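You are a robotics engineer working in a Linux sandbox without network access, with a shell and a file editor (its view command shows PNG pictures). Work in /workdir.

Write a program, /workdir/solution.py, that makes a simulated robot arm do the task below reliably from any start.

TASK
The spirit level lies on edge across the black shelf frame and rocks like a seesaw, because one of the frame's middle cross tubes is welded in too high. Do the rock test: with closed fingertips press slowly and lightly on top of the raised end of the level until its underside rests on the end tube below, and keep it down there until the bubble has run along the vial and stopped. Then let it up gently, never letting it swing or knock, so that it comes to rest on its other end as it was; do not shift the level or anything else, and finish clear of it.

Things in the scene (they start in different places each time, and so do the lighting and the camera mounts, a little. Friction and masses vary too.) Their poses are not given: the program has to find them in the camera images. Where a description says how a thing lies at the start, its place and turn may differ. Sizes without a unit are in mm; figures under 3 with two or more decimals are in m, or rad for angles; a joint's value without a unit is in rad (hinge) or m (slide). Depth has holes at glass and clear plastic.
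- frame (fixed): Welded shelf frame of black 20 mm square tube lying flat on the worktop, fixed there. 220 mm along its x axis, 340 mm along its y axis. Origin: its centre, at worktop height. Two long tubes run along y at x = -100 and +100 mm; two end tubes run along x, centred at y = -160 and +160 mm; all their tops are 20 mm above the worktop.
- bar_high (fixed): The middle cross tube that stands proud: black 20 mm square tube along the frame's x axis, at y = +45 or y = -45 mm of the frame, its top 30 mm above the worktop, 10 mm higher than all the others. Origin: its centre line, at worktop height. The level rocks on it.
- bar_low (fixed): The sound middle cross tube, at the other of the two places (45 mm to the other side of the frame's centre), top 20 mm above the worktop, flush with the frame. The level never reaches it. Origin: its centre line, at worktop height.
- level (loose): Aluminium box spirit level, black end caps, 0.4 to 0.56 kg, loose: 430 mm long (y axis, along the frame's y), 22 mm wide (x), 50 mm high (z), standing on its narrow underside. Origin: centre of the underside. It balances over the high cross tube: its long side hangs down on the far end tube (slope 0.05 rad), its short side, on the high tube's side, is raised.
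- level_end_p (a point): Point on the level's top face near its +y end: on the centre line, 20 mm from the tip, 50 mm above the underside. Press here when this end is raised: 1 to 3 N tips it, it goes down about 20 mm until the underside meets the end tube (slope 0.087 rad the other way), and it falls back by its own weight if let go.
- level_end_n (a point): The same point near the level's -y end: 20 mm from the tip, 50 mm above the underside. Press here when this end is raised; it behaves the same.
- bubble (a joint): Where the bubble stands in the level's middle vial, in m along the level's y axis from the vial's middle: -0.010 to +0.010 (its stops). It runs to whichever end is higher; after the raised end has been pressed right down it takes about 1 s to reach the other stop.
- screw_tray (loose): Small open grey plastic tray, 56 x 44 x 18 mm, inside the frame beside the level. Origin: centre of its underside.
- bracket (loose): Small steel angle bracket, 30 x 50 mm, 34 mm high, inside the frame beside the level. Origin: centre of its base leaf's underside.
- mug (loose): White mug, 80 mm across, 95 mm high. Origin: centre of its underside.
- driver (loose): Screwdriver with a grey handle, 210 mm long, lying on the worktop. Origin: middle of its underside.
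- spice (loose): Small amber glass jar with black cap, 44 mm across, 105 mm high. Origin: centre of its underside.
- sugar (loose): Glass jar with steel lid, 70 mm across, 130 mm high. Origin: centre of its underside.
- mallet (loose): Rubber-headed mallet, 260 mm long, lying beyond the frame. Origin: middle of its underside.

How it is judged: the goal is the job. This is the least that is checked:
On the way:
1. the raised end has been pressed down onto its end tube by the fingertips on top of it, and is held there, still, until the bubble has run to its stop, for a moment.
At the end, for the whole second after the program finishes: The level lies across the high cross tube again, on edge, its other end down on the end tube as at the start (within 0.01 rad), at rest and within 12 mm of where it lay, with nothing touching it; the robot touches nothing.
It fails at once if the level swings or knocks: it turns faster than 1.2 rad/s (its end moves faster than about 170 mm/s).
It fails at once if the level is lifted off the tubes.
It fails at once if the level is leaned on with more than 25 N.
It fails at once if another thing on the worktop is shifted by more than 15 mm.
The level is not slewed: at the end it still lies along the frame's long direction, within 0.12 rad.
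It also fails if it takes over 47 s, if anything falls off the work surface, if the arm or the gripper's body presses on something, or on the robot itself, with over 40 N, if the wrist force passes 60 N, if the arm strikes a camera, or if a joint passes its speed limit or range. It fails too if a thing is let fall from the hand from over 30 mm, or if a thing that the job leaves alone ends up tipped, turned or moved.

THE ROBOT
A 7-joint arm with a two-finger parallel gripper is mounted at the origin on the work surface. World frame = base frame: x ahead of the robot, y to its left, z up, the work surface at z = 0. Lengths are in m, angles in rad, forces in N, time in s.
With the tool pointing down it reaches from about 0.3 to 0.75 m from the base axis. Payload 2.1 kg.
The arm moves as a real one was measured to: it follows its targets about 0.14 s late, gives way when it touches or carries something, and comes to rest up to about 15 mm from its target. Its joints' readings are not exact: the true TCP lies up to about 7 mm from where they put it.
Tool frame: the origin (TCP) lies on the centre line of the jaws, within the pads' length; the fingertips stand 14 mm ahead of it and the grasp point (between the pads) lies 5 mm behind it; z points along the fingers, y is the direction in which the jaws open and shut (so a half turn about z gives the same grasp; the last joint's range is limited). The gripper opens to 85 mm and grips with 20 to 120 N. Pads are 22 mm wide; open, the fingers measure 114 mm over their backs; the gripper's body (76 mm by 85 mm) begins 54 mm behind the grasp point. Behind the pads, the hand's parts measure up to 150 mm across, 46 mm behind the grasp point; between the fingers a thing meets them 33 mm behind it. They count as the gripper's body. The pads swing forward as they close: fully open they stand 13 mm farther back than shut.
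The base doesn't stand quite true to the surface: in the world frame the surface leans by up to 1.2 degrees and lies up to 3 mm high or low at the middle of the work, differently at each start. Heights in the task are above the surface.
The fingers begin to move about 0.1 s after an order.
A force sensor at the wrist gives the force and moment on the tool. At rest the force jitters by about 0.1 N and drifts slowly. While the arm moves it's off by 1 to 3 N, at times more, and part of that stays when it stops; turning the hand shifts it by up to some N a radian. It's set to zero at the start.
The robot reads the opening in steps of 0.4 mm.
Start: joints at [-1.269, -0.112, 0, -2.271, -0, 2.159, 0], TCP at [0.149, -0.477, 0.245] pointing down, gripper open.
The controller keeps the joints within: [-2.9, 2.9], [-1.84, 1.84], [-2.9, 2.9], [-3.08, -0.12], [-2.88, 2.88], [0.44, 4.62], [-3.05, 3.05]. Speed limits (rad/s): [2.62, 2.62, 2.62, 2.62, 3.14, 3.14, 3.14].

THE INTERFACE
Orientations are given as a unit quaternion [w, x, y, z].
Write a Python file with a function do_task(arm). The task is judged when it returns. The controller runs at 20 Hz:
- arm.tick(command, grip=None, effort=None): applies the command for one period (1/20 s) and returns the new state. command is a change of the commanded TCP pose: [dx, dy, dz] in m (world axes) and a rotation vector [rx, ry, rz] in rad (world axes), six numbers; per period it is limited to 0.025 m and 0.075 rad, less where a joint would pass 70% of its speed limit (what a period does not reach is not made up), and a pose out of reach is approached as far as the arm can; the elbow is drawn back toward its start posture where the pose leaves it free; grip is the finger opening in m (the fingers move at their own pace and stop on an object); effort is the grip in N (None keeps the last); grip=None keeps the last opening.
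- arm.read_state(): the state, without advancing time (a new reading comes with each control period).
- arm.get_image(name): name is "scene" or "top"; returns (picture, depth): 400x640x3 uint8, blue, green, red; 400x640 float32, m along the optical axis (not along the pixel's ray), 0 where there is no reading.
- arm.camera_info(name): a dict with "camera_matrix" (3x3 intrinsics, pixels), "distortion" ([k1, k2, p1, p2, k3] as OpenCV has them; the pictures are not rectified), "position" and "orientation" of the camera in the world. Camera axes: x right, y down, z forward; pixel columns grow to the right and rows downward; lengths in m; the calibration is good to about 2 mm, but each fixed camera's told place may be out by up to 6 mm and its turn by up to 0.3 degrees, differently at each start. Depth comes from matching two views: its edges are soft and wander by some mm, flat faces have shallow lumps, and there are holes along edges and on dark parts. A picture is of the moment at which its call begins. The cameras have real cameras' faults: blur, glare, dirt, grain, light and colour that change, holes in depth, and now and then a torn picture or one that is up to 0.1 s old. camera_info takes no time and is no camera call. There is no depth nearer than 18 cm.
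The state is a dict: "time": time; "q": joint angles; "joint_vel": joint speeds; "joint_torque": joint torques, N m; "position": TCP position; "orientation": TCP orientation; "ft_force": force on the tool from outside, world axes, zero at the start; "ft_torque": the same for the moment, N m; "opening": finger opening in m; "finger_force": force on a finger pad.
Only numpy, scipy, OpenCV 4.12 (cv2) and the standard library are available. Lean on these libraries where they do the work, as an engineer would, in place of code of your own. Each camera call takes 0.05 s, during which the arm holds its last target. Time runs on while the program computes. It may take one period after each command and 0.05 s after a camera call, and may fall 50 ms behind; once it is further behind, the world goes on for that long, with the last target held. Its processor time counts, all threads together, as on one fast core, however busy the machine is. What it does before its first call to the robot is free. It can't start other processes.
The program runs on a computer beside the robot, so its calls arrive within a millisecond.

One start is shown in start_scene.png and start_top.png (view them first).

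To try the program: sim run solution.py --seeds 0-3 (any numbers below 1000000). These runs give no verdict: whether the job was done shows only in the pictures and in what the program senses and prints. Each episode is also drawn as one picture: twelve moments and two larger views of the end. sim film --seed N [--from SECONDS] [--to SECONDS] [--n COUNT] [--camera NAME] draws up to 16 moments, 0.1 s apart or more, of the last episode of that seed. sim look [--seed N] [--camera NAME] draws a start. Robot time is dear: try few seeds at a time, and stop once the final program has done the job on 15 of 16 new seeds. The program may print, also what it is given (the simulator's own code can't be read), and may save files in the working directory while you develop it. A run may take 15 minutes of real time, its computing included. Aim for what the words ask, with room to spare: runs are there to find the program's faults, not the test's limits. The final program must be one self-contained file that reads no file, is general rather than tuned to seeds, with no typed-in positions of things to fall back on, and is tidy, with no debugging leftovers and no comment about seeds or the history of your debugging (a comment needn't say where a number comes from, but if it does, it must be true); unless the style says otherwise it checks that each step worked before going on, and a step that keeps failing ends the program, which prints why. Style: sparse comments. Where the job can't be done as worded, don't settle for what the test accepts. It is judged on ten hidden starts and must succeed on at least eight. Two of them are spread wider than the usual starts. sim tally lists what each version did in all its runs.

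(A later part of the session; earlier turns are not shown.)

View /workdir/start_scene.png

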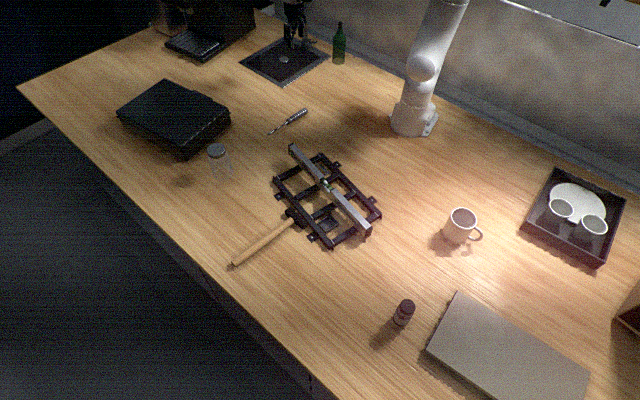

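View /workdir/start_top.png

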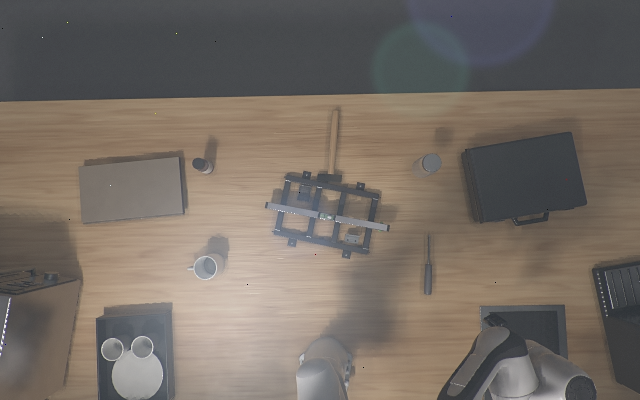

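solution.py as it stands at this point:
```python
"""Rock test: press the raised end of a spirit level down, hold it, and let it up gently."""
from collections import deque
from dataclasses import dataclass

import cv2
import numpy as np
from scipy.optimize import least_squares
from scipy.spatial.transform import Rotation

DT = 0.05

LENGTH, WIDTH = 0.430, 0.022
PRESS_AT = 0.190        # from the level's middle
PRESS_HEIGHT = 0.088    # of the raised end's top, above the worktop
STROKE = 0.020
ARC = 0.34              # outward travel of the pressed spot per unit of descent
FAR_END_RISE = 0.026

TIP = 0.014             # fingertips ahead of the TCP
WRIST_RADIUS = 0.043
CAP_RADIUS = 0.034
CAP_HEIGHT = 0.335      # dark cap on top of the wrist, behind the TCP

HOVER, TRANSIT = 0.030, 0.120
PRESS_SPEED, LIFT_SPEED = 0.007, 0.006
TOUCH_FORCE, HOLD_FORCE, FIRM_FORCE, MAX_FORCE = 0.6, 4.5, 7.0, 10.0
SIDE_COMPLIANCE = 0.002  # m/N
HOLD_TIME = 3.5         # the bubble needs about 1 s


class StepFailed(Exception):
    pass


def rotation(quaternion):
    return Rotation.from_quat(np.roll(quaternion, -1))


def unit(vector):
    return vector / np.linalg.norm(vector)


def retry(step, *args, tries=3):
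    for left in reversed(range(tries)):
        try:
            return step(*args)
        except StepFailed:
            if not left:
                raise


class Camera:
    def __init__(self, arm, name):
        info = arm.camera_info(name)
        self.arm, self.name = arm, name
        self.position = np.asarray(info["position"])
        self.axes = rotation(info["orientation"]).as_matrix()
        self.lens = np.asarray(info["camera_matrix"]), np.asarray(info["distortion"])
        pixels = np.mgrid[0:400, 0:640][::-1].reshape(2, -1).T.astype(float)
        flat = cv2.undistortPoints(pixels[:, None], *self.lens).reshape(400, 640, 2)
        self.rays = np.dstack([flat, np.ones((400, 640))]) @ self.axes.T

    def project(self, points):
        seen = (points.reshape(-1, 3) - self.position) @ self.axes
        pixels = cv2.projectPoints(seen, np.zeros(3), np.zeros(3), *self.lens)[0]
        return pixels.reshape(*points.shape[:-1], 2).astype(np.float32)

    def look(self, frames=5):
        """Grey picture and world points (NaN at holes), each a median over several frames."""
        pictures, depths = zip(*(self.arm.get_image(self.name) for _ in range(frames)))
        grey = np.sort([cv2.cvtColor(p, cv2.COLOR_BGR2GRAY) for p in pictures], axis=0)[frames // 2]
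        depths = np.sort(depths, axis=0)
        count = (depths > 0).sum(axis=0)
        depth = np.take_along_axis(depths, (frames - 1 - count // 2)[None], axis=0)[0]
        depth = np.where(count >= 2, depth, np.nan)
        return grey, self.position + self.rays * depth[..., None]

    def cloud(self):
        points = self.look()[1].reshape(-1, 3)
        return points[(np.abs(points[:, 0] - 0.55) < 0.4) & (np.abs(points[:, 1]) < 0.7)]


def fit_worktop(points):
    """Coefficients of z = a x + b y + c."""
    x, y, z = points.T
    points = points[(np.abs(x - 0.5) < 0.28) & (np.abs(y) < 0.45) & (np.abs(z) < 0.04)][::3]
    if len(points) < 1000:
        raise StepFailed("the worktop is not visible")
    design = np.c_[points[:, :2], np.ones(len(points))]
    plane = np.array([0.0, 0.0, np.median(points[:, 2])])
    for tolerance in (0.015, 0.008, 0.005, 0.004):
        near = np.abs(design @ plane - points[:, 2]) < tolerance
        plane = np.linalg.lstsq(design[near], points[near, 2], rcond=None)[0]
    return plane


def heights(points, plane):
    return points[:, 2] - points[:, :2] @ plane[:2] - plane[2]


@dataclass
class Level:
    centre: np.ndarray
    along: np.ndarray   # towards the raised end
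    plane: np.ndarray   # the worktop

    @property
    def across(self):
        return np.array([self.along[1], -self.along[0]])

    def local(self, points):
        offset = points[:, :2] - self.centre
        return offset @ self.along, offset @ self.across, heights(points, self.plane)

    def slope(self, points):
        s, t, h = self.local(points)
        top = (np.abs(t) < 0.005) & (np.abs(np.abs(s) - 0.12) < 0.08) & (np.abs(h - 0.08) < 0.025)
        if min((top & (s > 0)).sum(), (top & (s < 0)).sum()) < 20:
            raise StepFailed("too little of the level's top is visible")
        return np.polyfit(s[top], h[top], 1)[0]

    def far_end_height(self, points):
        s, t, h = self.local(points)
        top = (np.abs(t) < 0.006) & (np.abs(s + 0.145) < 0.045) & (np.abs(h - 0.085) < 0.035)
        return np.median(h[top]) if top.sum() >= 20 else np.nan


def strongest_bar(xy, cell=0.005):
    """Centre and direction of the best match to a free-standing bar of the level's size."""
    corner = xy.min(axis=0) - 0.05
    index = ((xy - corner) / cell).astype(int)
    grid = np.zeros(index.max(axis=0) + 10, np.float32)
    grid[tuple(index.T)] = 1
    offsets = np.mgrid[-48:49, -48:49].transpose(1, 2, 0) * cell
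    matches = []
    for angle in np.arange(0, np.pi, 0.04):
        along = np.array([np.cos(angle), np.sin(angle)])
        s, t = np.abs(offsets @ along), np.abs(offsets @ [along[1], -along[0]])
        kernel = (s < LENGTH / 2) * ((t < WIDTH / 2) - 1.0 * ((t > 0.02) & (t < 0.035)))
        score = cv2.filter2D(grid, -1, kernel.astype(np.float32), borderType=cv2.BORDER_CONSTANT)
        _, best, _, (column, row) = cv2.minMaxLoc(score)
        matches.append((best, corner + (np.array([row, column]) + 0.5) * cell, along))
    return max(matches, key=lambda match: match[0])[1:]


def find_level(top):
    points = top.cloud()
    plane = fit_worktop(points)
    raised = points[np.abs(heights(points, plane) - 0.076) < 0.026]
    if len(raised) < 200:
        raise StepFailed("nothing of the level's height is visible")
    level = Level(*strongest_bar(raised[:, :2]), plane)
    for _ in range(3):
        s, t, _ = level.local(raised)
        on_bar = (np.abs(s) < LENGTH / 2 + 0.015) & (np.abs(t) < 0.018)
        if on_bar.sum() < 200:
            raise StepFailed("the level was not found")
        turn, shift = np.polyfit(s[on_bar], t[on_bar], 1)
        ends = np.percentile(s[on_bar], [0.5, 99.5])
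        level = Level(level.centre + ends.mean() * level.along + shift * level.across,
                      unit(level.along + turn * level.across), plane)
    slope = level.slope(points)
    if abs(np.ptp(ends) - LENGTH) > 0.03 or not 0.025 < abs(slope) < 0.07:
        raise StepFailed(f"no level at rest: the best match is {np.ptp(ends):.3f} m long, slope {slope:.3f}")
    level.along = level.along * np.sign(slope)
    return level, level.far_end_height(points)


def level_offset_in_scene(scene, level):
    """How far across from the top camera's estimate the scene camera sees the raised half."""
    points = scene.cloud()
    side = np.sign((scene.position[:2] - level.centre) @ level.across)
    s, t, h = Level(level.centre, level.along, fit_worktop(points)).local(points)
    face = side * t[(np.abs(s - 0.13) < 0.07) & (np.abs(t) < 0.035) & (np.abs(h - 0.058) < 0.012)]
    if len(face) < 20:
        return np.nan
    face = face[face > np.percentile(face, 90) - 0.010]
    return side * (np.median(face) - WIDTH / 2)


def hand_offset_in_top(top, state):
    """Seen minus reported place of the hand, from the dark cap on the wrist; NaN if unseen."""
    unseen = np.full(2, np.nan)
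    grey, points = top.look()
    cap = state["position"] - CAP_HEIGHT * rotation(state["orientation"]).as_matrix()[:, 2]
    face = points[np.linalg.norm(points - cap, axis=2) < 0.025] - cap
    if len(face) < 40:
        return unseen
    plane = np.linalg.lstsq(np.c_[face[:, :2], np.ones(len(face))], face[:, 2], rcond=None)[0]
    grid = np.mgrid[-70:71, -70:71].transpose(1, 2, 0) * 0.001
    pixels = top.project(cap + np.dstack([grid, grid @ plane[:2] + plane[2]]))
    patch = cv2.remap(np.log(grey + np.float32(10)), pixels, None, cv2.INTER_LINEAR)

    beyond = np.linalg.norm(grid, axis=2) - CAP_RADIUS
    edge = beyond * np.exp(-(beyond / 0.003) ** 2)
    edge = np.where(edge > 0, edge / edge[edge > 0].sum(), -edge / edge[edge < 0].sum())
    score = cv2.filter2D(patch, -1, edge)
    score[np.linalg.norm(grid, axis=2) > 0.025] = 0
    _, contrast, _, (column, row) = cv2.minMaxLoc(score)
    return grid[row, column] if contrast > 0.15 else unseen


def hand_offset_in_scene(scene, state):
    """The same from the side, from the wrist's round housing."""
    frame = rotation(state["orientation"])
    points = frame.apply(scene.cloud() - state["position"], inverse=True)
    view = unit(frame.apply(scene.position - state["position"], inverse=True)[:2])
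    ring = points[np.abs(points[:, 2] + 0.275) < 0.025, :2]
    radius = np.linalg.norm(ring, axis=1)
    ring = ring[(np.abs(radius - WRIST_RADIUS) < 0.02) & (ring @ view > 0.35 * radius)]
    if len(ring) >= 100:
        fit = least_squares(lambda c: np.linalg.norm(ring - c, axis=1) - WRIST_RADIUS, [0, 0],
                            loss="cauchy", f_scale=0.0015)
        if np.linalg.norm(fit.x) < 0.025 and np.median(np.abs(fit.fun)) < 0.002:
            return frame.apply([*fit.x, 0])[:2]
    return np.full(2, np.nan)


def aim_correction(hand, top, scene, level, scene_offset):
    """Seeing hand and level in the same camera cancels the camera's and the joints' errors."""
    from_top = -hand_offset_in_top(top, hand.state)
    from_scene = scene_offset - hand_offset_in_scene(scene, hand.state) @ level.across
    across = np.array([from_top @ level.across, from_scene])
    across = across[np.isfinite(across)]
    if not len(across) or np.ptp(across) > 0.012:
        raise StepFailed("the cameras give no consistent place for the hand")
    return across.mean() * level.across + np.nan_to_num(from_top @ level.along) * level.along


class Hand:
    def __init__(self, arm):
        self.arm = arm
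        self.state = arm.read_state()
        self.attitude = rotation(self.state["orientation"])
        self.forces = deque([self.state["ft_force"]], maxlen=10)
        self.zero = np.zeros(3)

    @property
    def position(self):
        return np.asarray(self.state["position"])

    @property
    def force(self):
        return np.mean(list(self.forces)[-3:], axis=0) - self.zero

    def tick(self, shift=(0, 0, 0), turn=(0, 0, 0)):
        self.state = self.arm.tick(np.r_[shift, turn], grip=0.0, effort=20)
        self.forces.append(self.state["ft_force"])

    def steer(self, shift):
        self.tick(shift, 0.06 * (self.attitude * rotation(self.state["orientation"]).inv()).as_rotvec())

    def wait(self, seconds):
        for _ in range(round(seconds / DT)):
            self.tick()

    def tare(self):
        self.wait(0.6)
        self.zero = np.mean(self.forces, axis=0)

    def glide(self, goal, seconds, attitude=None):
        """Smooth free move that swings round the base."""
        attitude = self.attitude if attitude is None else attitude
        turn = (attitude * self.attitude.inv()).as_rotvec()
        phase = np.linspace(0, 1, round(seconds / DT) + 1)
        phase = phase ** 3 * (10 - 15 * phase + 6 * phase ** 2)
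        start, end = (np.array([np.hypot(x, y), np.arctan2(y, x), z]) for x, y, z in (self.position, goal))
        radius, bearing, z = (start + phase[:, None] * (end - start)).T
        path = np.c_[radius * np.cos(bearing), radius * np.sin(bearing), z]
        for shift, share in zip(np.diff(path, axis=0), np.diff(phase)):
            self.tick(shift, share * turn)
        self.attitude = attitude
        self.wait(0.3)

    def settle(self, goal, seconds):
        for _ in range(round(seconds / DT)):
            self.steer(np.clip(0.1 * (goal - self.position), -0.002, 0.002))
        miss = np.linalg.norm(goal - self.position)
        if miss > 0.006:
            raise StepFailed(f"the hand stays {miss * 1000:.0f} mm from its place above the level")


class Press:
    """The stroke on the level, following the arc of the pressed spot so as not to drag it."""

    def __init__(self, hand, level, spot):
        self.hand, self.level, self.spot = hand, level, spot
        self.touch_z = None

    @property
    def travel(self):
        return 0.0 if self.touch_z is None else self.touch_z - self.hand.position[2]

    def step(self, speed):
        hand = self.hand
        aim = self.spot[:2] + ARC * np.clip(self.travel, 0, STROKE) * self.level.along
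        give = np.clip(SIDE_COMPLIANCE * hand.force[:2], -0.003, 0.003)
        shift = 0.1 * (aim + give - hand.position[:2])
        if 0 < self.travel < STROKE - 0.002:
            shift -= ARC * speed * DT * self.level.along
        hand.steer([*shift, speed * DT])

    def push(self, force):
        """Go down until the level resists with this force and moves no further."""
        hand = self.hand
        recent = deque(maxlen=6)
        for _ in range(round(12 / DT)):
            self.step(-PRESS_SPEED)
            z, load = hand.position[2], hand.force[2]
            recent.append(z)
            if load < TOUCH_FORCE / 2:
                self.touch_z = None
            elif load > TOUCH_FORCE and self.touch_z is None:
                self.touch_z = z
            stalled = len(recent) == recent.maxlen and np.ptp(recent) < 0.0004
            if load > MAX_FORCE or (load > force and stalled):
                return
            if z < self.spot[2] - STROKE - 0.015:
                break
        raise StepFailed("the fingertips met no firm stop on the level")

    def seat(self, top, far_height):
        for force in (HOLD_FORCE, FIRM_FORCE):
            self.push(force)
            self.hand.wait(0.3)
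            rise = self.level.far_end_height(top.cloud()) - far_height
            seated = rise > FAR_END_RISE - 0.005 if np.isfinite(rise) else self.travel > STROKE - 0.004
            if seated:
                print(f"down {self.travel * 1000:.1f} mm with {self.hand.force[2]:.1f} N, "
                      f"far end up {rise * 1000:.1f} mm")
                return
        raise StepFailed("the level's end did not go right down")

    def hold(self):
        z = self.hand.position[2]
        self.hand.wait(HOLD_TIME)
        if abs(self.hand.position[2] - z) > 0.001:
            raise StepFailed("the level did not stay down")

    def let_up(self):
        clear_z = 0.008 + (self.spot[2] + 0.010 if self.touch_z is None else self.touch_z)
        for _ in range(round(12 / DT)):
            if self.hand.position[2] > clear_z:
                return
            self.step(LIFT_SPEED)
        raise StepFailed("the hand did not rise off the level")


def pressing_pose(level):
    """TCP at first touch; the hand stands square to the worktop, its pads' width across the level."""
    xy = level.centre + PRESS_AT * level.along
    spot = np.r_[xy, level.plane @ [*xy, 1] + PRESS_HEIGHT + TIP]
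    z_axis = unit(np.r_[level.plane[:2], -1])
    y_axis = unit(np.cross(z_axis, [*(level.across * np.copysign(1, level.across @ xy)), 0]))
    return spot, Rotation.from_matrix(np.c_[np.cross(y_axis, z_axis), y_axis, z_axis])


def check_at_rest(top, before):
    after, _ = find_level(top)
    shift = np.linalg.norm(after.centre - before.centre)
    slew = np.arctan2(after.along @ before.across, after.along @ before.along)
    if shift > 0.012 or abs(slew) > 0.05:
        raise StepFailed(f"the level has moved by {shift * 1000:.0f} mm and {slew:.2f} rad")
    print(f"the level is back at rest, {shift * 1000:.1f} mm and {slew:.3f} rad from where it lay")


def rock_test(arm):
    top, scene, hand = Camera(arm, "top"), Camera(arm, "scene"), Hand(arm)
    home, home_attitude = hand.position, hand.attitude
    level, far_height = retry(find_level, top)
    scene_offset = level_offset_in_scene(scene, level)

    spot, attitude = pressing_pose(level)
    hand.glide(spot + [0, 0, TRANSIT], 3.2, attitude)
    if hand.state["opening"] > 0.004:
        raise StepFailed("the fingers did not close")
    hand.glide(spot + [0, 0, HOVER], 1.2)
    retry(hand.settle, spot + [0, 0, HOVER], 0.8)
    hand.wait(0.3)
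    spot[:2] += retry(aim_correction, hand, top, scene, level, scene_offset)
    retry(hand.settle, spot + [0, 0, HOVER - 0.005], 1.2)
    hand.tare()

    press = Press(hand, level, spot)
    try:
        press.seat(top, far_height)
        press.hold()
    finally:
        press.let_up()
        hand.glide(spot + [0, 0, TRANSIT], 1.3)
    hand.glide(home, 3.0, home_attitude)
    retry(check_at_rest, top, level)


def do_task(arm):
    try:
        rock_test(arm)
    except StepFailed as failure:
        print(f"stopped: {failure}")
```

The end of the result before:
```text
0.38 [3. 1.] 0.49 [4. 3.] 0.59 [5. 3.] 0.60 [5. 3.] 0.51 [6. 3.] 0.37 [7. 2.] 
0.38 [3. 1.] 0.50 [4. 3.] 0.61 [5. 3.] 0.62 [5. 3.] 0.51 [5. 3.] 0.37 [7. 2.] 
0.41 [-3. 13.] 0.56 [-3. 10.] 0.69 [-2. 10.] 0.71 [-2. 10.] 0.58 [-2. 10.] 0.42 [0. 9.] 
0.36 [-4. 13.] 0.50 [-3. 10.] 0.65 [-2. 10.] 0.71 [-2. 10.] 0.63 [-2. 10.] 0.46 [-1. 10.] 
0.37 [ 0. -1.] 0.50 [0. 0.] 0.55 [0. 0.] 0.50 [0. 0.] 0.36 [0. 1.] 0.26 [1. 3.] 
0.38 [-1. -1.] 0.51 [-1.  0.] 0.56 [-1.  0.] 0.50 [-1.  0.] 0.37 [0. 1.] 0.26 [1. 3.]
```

```bash
cd /workdir; sed -i 's/CAP_RADIUS = 0.034/CAP_RADIUS = 0.0335/' solution.py; cat > tail.py <<'E'

import pickle
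_do=do_task; LOG=[]; D={'vial':[]}
_ac=aim_correction
def aim_correction(hand,top,scene,level,so):
    a=-hand_offset_in_top(top,hand.state);b=so-hand_offset_in_scene(scene,hand.state)@level.across
    print('level',level.centre.round(3),level.along.round(2),'across top %.1f scene %.1f along %.1f'%(a@level.across*1e3,b*1e3,a@level.along*1e3))
    return _ac(hand,top,scene,level,so)
_pi=Press.__init__
def pi(s,hand,level,spot):
    _pi(s,hand,level,spot);D.update(spot=spot,u=level.along,v=level.across,zero=hand.zero,t0=hand.state['time'],c=level.centre)
Press.__init__=pi
def vial(s):
    top=D['top'];g=np.mgrid[-30:31,-90:91].transpose(1,2,0)*.0005
    xy=s.level.centre+g[...,1:]*s.level.along+g[...,:1]*s.level.across
    px=top.project(np.dstack([xy,xy@s.level.plane[:2]+s.level.plane[2]+.078]))
    D['vial'].append((s.hand.state['time'],cv2.remap(top.arm.get_image('top')[0],px,None,cv2.INTER_CUBIC)))
_seat=Press.seat
def seat(s,top,fh):
    D['top']=top;vial(s);_seat(s,top,fh)
Press.seat=seat
def hold(s):
    for i in range(7):
        vial(s);s.hand.wait(.45)
    D['scene']=s.hand.arm.get_image('scene')[0];D['uv']=Camera(s.hand.arm,'scene').project(s.hand.position[None])[0]
Press.hold=hold
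class W:
    def __init__(s,a):s.a=a
    def __getattr__(s,k):return getattr(s.a,k)
    def tick(s,c,**k):
        st=s.a.tick(c,**k);LOG.append([st['time'],*st['position'],*st['ft_force'],*c[:3]]);return st
def do_task(arm):
    _do(W(arm));D.pop('top',0);D['log']=np.array(LOG)
    nm='/workdir/data/r_%d.pkl'%(abs(arm.camera_info('top')['position'][0])*1e5);print(nm);pickle.dump(D,open(nm,'wb'))
E
cat > t8.py <<'E'
import pickle,glob,numpy as np,cv2
rows=[]
for f in sorted(glob.glob('data/r_*.pkl')):
    D=pickle.load(open(f,'rb'))
    if 'uv' not in D: continue
    L=D['log'];L=L[(L[:,0]>D['t0'])&(L[:,0]<D['t0']+22)]
    t=L[:,0]-D['t0'];p=L[:,1:4]-D['spot'];F=L[:,4:7]-D['zero']
    def plot(ys,sc,y0):
        im=np.full((330,600,3),255,np.uint8);cv2.line(im,(0,y0),(600,y0),(0,0,0));cv2.putText(im,f,(0,12),0,.4,(0,0,0))
        for k in range(-6,10):cv2.line(im,(0,y0-k*30),(600,y0-k*30),(220,220,220))
        for y,c in zip(ys,((0,0,255),(0,160,0),(255,0,0))):cv2.polylines(im,[np.c_[t*27,y0-y*sc].astype(np.int32)],0,c)
        return im
    V=np.vstack([cv2.resize(x,(181,41)) for _,x in D['vial']]);V=cv2.resize(V,(181,330))
    S=cv2.resize(cv2.getRectSubPix(D['scene'],(66,66),tuple(map(float,D['uv']))),(330,330))
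    rows.append(np.hstack([plot([p[:,:2]@D['u'],p[:,:2]@D['v'],p[:,2]],6000,200),plot([F[:,:2]@D['u'],F[:,:2]@D['v'],F[:,2]],30,250),V,S]))
    k=p[:,2]<.012;print(f,'max vz mm/s',(abs(np.diff(p[:,2])/np.diff(t))[k[1:]]).max()*1e3,'maxF',F.max(0).round(1),F.min(0).round(1))
cv2.imwrite('v.png',np.vstack(rows))
E
cat solution.py tail.py > dev.py; sim run dev.py --seeds 2-6; python3 t8.py
```

View /workdir/v.png

```text
seed 2: ran (36.69 s, 0.44 s of it while the program computed)
  peaks (forces smoothed over 0.04 s; joint_speed as a share of its limit): {'wrist_N': 4.93, 'joint_speed': 0.13}
  printed:
    level [ 0.486 -0.113] [-0.26 -0.96] across top 4.7 scene 5.9 along 5.4
    down 20.0 mm with 4.9 N, far end up 24.6 mm
    the level is back at rest, 1.1 mm and -0.004 rad from where it lay
    /workdir/data/r_46378.pkl
seed 3: ran (36.83 s, 0.38 s of it while the program computed)
  peaks (forces smoothed over 0.04 s; joint_speed as a share of its limit): {'wrist_N': 4.99, 'joint_speed': 0.14}
  printed:
    level [ 0.458 -0.052] [ 0.04 -1.  ] across top 2.0 scene 1.4 along 0.9
    down 19.2 mm with 5.0 N, far end up 26.6 mm
    the level is back at rest, 1.3 mm and -0.002 rad from where it lay
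    /workdir/data/r_45658.pkl
seed 4: ran (35.52 s, 0.37 s of it while the program computed)
  peaks (forces smoothed over 0.04 s; joint_speed as a share of its limit): {'wrist_N': 5.13, 'joint_speed': 0.13}
  printed:
    level [ 0.457 -0.066] [-0.03 -1.  ] across top -3.1 scene -2.4 along 3.9
    down 18.8 mm with 5.0 N, far end up 27.0 mm
    the level is back at rest, 1.6 mm and -0.004 rad from where it lay
    /workdir/data/r_47235.pkl
seed 5: ran (35.68 s, 0.38 s of it while the program computed)
  peaks (forces smoothed over 0.04 s; joint_speed as a share of its limit): {'wrist_N': 5.04, 'joint_speed': 0.25}
  printed:
    level [0.537 0.173] [0.18 0.98] across top 0.0 scene -0.2 along 0.0
    down 20.0 mm with 4.6 N, far end up 24.4 mm
    the level is back at rest, 0.2 mm and 0.008 rad from where it lay
    /workdir/data/r_46712.pkl
seed 6: ran (37.13 s, 0.38 s of it while the program computed)
  peaks (forces smoothed over 0.04 s; joint_speed as a share of its limit): {'wrist_N': 4.95, 'joint_speed': 0.2}
  printed:
    level [ 0.529 -0.146] [0.14 0.99] across top 3.1 scene 3.4 along -0.6
    down 19.9 mm with 5.1 N, far end up 25.6 mm
    the level is back at rest, 0.4 mm and 0.001 rad from where it lay
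    /workdir/data/r_51136.pkl
seed 2 drawn, picture: /workdir/pics/film_17_2.png
seed 3 drawn, picture: /workdir/pics/film_17_3.png
seed 4 drawn, picture: /workdir/pics/film_17_4.png
seed 5 drawn, picture: /workdir/pics/film_17_5.png
seed 6 drawn, picture: /workdir/pics/film_17_6.png
5 run
data/r_45658.pkl max vz mm/s 26.795211924437112 maxF [0.9 1.  5.4] [-0.7 -0.6 -0.6]
data/r_46378.pkl max vz mm/s 8.563532777034078 maxF [0.3 1.1 5.3] [-1.1 -0.6 -1.5]
data/r_46712.pkl max vz mm/s 9.905853757679262 maxF [0.8 2.  5. ] [-1.3 -1.3 -1.2]
data/r_47235.pkl max vz mm/s 8.41934148276118 maxF [0.8 1.3 5.3] [-0.9 -0.8 -1.2]
data/r_51136.pkl max vz mm/s 18.07378871023986 maxF [0.5 0.8 5.4] [-0.9 -1.  -1.2]
```

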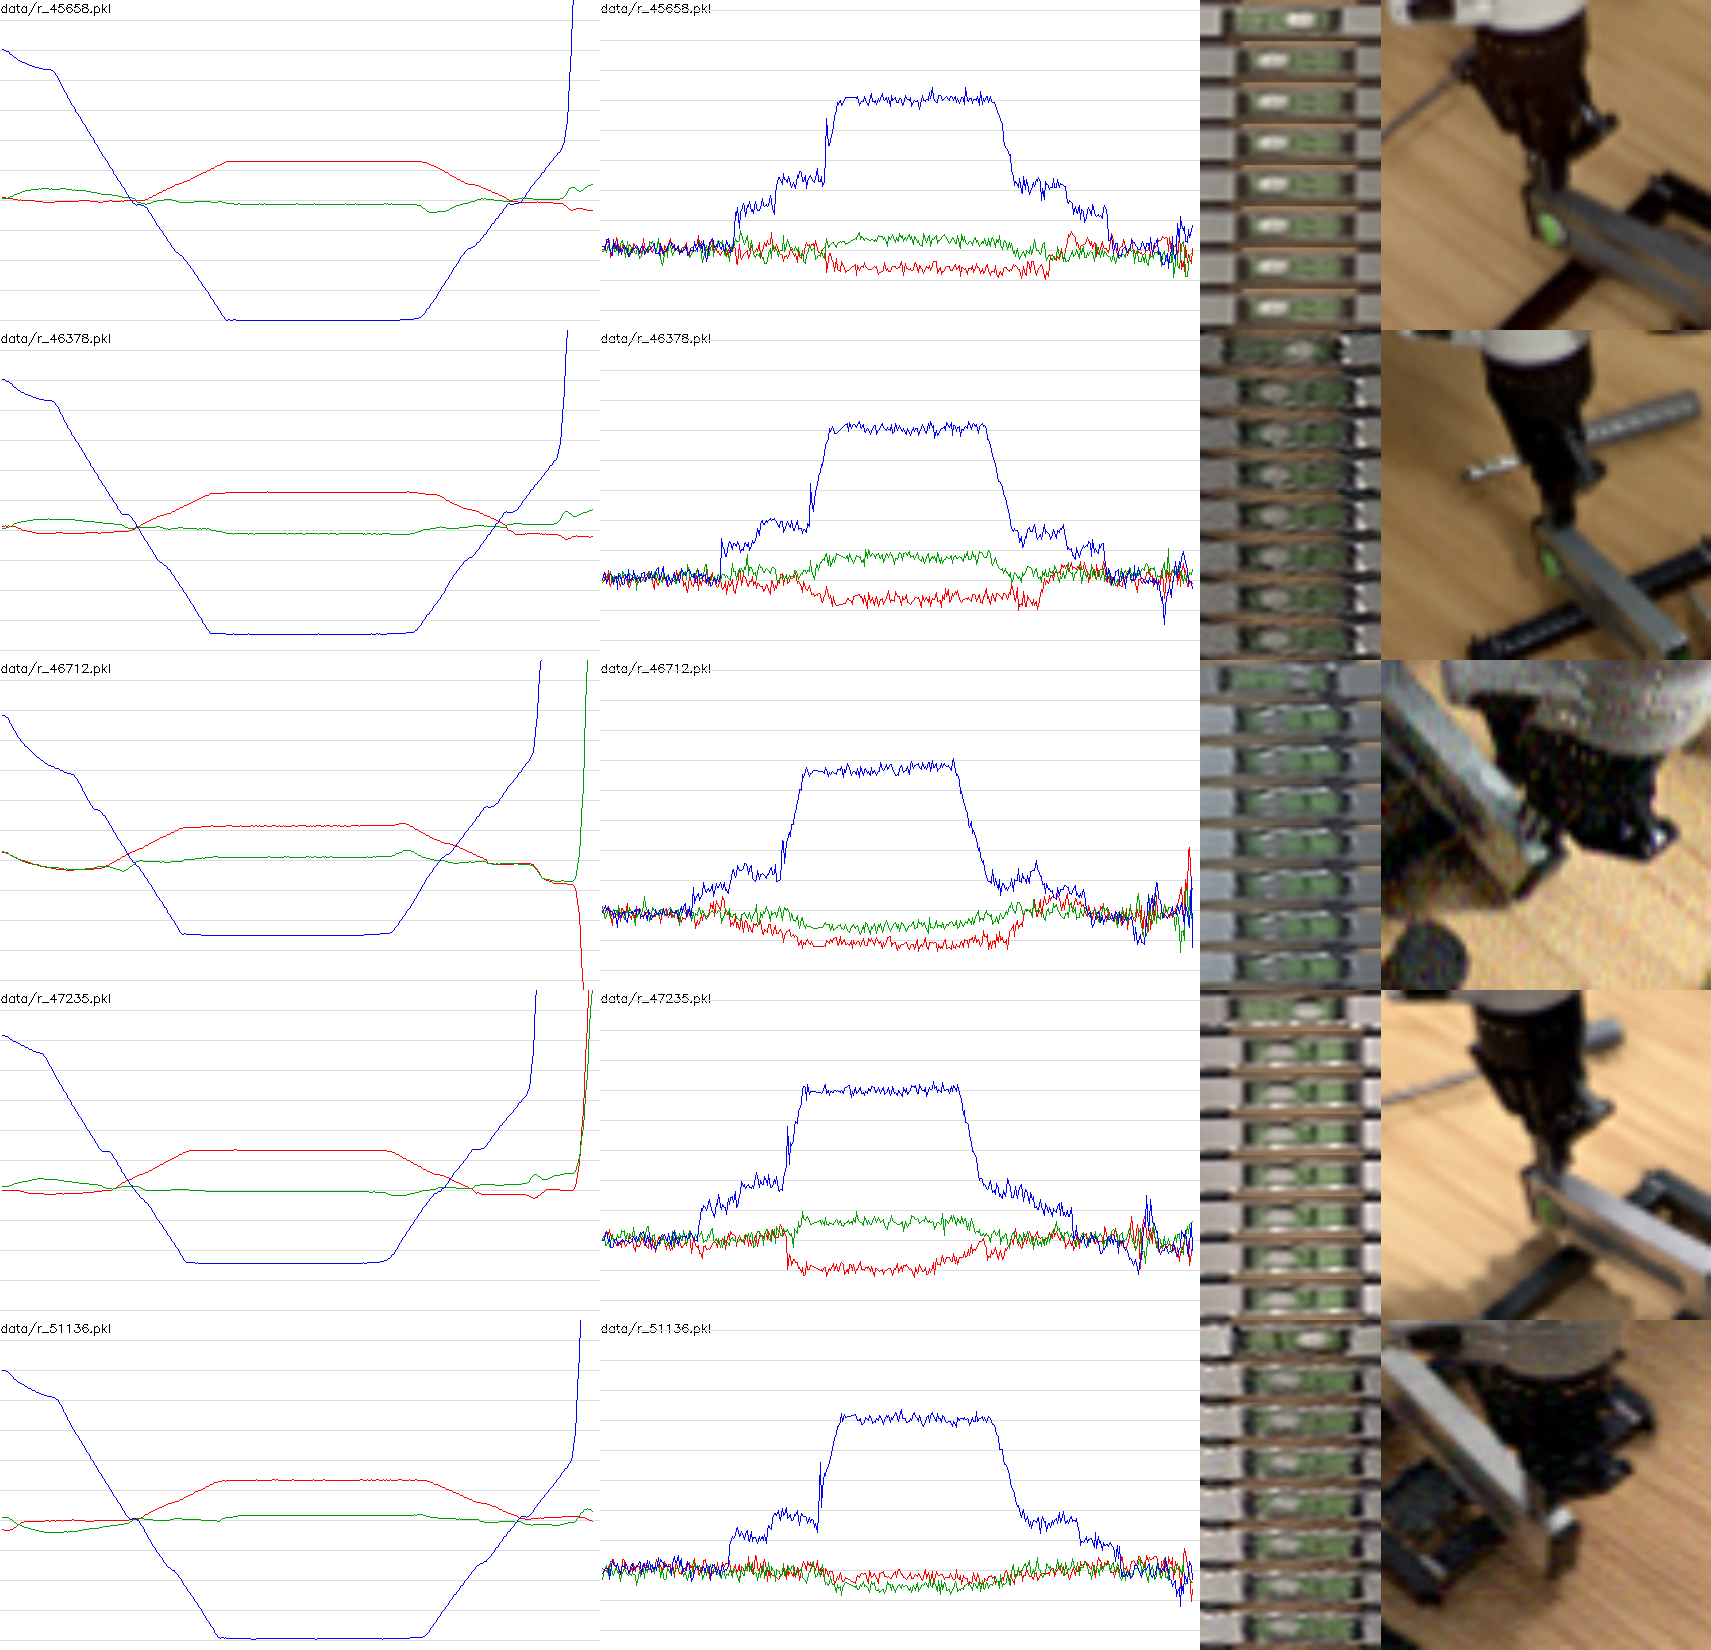

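```bash
cd /workdir; python3 - <<'E'
s=open('solution.py').read()
s=s.replace("clear_z = 0.008 + (self.spot[2] + 0.010 if self.touch_z is None else self.touch_z)","clear_z = max(self.hand.position[2] + STROKE, self.spot[2]) + 0.008")
s=s.replace("FAR_END_RISE - 0.005","FAR_END_RISE - 0.006")
s=s.replace('''def find_level(top):
''','''def find_level(top):
    """The resting level and the height of its low end."""
''')
open('solution.py','w').write(s)
E
sim run solution.py --seeds 100-107
```

```text
seed 100: ran (36.58 s, 0.43 s of it while the program computed)
  peaks (forces smoothed over 0.04 s; joint_speed as a share of its limit): {'wrist_N': 4.69, 'joint_speed': 0.13}
  printed:
    down 20.5 mm with 4.8 N, far end up 25.9 mm
    the level is back at rest, 1.1 mm and -0.002 rad from where it lay
seed 101: ran (35.35 s, 0.4 s of it while the program computed)
  peaks (forces smoothed over 0.04 s; joint_speed as a share of its limit): {'wrist_N': 5.39, 'joint_speed': 0.21}
  printed:
    down 19.7 mm with 5.3 N, far end up 25.8 mm
    the level is back at rest, 0.5 mm and -0.011 rad from where it lay
seed 102: ran (34.79 s, 0.39 s of it while the program computed)
  peaks (forces smoothed over 0.04 s; joint_speed as a share of its limit): {'wrist_N': 4.83, 'joint_speed': 0.15}
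  printed:
    down 18.0 mm with 4.7 N, far end up 27.9 mm
    the level is back at rest, 0.5 mm and -0.000 rad from where it lay
seed 103: ran (36.02 s, 0.42 s of it while the program computed)
  peaks (forces smoothed over 0.04 s; joint_speed as a share of its limit): {'wrist_N': 5.38, 'joint_speed': 0.26}
  printed:
    down 19.0 mm with 5.1 N, far end up 26.4 mm
    the level is back at rest, 0.9 mm and 0.005 rad from where it lay
seed 104: ran (34.1 s, 0.4 s of it while the program computed)
  peaks (forces smoothed over 0.04 s; joint_speed as a share of its limit): {'wrist_N': 5.04, 'joint_speed': 0.24}
  printed:
    down 18.5 mm with 5.2 N, far end up 26.4 mm
    the level is back at rest, 0.3 mm and 0.001 rad from where it lay
seed 105: ran (36.63 s, 0.42 s of it while the program computed)
  peaks (forces smoothed over 0.04 s; joint_speed as a share of its limit): {'wrist_N': 5.07, 'joint_speed': 0.17}
  printed:
    down 19.6 mm with 4.9 N, far end up 25.6 mm
    the level is back at rest, 1.0 mm and -0.007 rad from where it lay
seed 106: ran (34.9 s, 0.4 s of it while the program computed)
  peaks (forces smoothed over 0.04 s; joint_speed as a share of its limit): {'wrist_N': 6.2, 'joint_speed': 0.21}
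  printed:
    down 19.1 mm with 5.5 N, far end up 26.3 mm
    the level is back at rest, 1.0 mm and -0.020 rad from where it lay
seed 107: ran (35.1 s, 0.4 s of it while the program computed)
  peaks (forces smoothed over 0.04 s; joint_speed as a share of its limit): {'wrist_N': 4.95, 'joint_speed': 0.23}
  printed:
    down 19.4 mm with 4.8 N, far end up 25.6 mm
    the level is back at rest, 2.0 mm and -0.005 rad from where it lay
seed 100 drawn, picture: /workdir/pics/film_25_100.png
seed 101 drawn, picture: /workdir/pics/film_25_101.png
seed 102 drawn, picture: /workdir/pics/film_25_102.png
seed 103 drawn, picture: /workdir/pics/film_25_103.png
seed 104 drawn, picture: /workdir/pics/film_25_104.png
seed 105 drawn, picture: /workdir/pics/film_25_105.png
seed 106 drawn, picture: /workdir/pics/film_25_106.png
seed 107 drawn, picture: /workdir/pics/film_25_107.png
8 run
```

```bash
cd /workdir; sim run solution.py --seeds 108-115
```

View /workdir/pics/film_25_106.png

```text
seed 108: ran (36.78 s, 0.47 s of it while the program computed)
  peaks (forces smoothed over 0.04 s; joint_speed as a share of its limit): {'wrist_N': 5.21, 'joint_speed': 0.21}
  printed:
    down 17.9 mm with 5.3 N, far end up 27.7 mm
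    the level is back at rest, 1.8 mm and -0.012 rad from where it lay
seed 109: ran (35.05 s, 0.4 s of it while the program computed)
  peaks (forces smoothed over 0.04 s; joint_speed as a share of its limit): {'wrist_N': 5.01, 'joint_speed': 0.26}
  printed:
    down 20.3 mm with 4.9 N, far end up 25.2 mm
    the level is back at rest, 0.8 mm and -0.006 rad from where it lay
seed 110: ran (34.88 s, 0.42 s of it while the program computed)
  peaks (forces smoothed over 0.04 s; joint_speed as a share of its limit): {'wrist_N': 4.9, 'joint_speed': 0.17}
  printed:
    down 18.1 mm with 4.7 N, far end up 27.6 mm
    the level is back at rest, 2.6 mm and 0.007 rad from where it lay
seed 111: ran (34.61 s, 0.41 s of it while the program computed)
  peaks (forces smoothed over 0.04 s; joint_speed as a share of its limit): {'wrist_N': 6.0, 'joint_speed': 0.22}
  printed:
    down 18.7 mm with 5.5 N, far end up 27.0 mm
    the level is back at rest, 0.9 mm and -0.010 rad from where it lay
seed 112: ran (37.99 s, 0.39 s of it while the program computed)
  peaks (forces smoothed over 0.04 s; joint_speed as a share of its limit): {'wrist_N': 5.14, 'joint_speed': 0.25}
  printed:
    down 21.0 mm with 4.7 N, far end up 24.6 mm
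    the level is back at rest, 2.0 mm and -0.001 rad from where it lay
seed 113: ran (35.9 s, 0.35 s of it while the program computed)
  peaks (forces smoothed over 0.04 s; joint_speed as a share of its limit): {'wrist_N': 5.41, 'joint_speed': 0.16}
  printed:
    down 20.5 mm with 4.9 N, far end up 24.4 mm
    the level is back at rest, 1.3 mm and -0.006 rad from where it lay
seed 114: ran (34.93 s, 0.38 s of it while the program computed)
  peaks (forces smoothed over 0.04 s; joint_speed as a share of its limit): {'wrist_N': 5.38, 'joint_speed': 0.22}
  printed:
    down 18.8 mm with 5.2 N, far end up 27.2 mm
    the level is back at rest, 1.3 mm and -0.003 rad from where it lay
seed 115: ran (35.81 s, 0.41 s of it while the program computed)
  peaks (forces smoothed over 0.04 s; joint_speed as a share of its limit): {'wrist_N': 4.87, 'joint_speed': 0.15}
  printed:
    down 20.4 mm with 5.0 N, far end up 24.8 mm
    the level is back at rest, 1.2 mm and -0.001 rad from where it lay
seed 108 drawn, picture: /workdir/pics/film_33_108.png
seed 109 drawn, picture: /workdir/pics/film_33_109.png
seed 110 drawn, picture: /workdir/pics/film_33_110.png
seed 111 drawn, picture: /workdir/pics/film_33_111.png
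seed 112 drawn, picture: /workdir/pics/film_33_112.png
seed 113 drawn, picture: /workdir/pics/film_33_113.png
seed 114 drawn, picture: /workdir/pics/film_33_114.png
seed 115 drawn, picture: /workdir/pics/film_33_115.png
8 run
```

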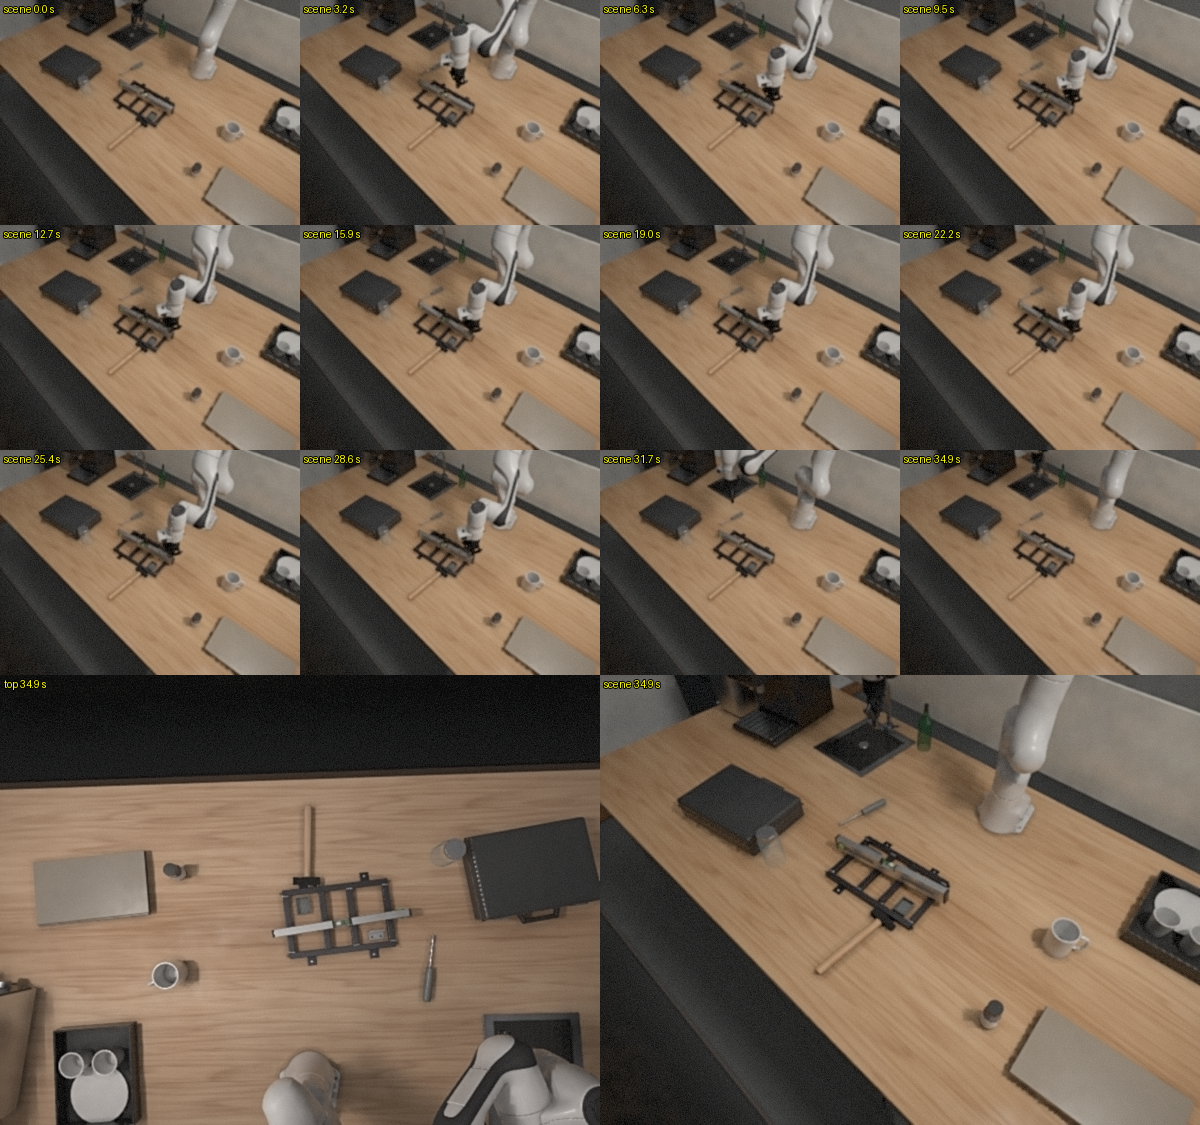

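```bash
cd /workdir; sim tally | tail -30; rm -rf data t?.py tail.py dev.py exp1.py cap.py per.py view.py v*.png w.png __pycache__; ls; grep -n '#' solution.py; wc -l solution.py
```

```text
version 1, cap.py: 6 runs, on seeds 0-5; peak wrist force 0 N, highest fall 0 mm, largest shift of a thing to be left alone 0 mm
version 2, exp1.py: 3 runs, on seeds 0-1,5; peak wrist force 8 N, highest fall 0 mm, largest shift of a thing to be left alone 6 mm
version 3, exp1.py: 3 runs, on seeds 0-1,5; peak wrist force 8 N, highest fall 0 mm, largest shift of a thing to be left alone 6 mm
version 4, dev.py: 5 runs, on seeds 2-6; peak wrist force 5 N, highest fall 0 mm, largest shift of a thing to be left alone 3 mm
version 5, solution.py as it stands: 16 runs, on seeds 100-115; peak wrist force 6 N, highest fall 0 mm, largest shift of a thing to be left alone 5 mm
pics
solution.py
start_scene.png
start_top.png
13:PRESS_AT = 0.190        # from the level's middle
14:PRESS_HEIGHT = 0.088    # of the raised end's top, above the worktop
16:ARC = 0.34              # outward travel of the pressed spot per unit of descent
19:TIP = 0.014             # fingertips ahead of the TCP
22:CAP_HEIGHT = 0.335      # dark cap on top of the wrist, behind the TCP
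27:SIDE_COMPLIANCE = 0.002  # m/N
28:HOLD_TIME = 3.5         # the bubble needs about 1 s
104:    along: np.ndarray   # towards the raised end
105:    plane: np.ndarray   # the worktop
400 solution.py
```

```bash
cd /workdir; for s in $(seq 100 115); do sim film --seed $s --n 2 --camera top; done; python3 -c "
import cv2,glob,os
for f in sorted(glob.glob('pics/*'),key=os.path.getmtime)[-2:]: print(f,cv2.imread(f).shape)"
```

```text
picture: /workdir/pics/part_0_100.png
picture: /workdir/pics/part_1_101.png
picture: /workdir/pics/part_2_102.png
picture: /workdir/pics/part_3_103.png
picture: /workdir/pics/part_4_104.png
picture: /workdir/pics/part_5_105.png
picture: /workdir/pics/part_6_106.png
picture: /workdir/pics/part_7_107.png
picture: /workdir/pics/part_8_108.png
picture: /workdir/pics/part_9_109.png
picture: /workdir/pics/part_10_110.png
picture: /workdir/pics/part_11_111.png
picture: /workdir/pics/part_12_112.png
picture: /workdir/pics/part_13_113.png
picture: /workdir/pics/part_14_114.png
picture: /workdir/pics/part_15_115.png
pics/part_14_114.png (450, 1200, 3)
pics/part_15_115.png (450, 1200, 3)
```

```bash
cd /workdir; python3 -c "
import cv2,numpy as np
r=[]
for i in range(16):
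    a=cv2.imread(f'pics/part_{i}_{100+i}.png').astype(float);x,y=a[:,:600],a[:,600:];y=y*x.mean((0,1))/y.mean((0,1))
    d=np.clip(128+3*(y-x),0,255);r.append((.8*d+.2*x)[110:370,70:530].astype(np.uint8))
cv2.imwrite('/tmp/d.png',np.vstack([np.hstack(r[i:i+4]) for i in range(0,16,4)]))"
```

View /tmp/d.png

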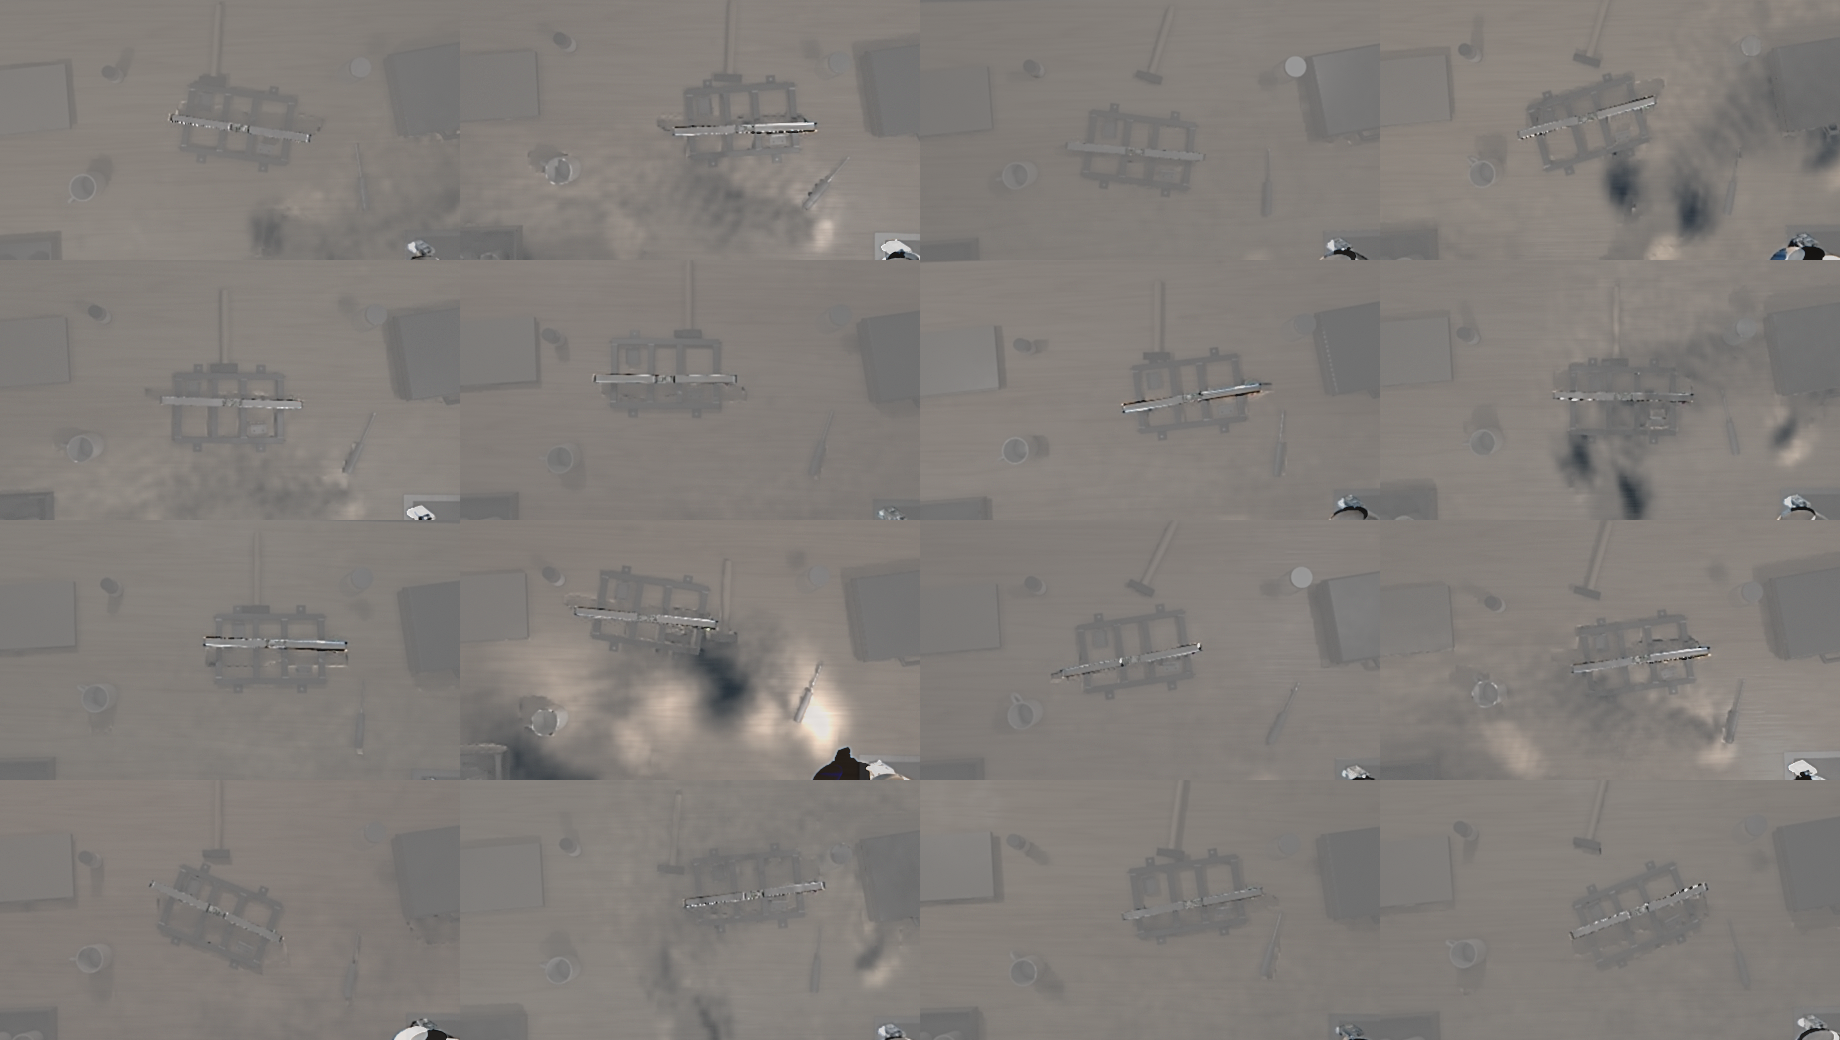

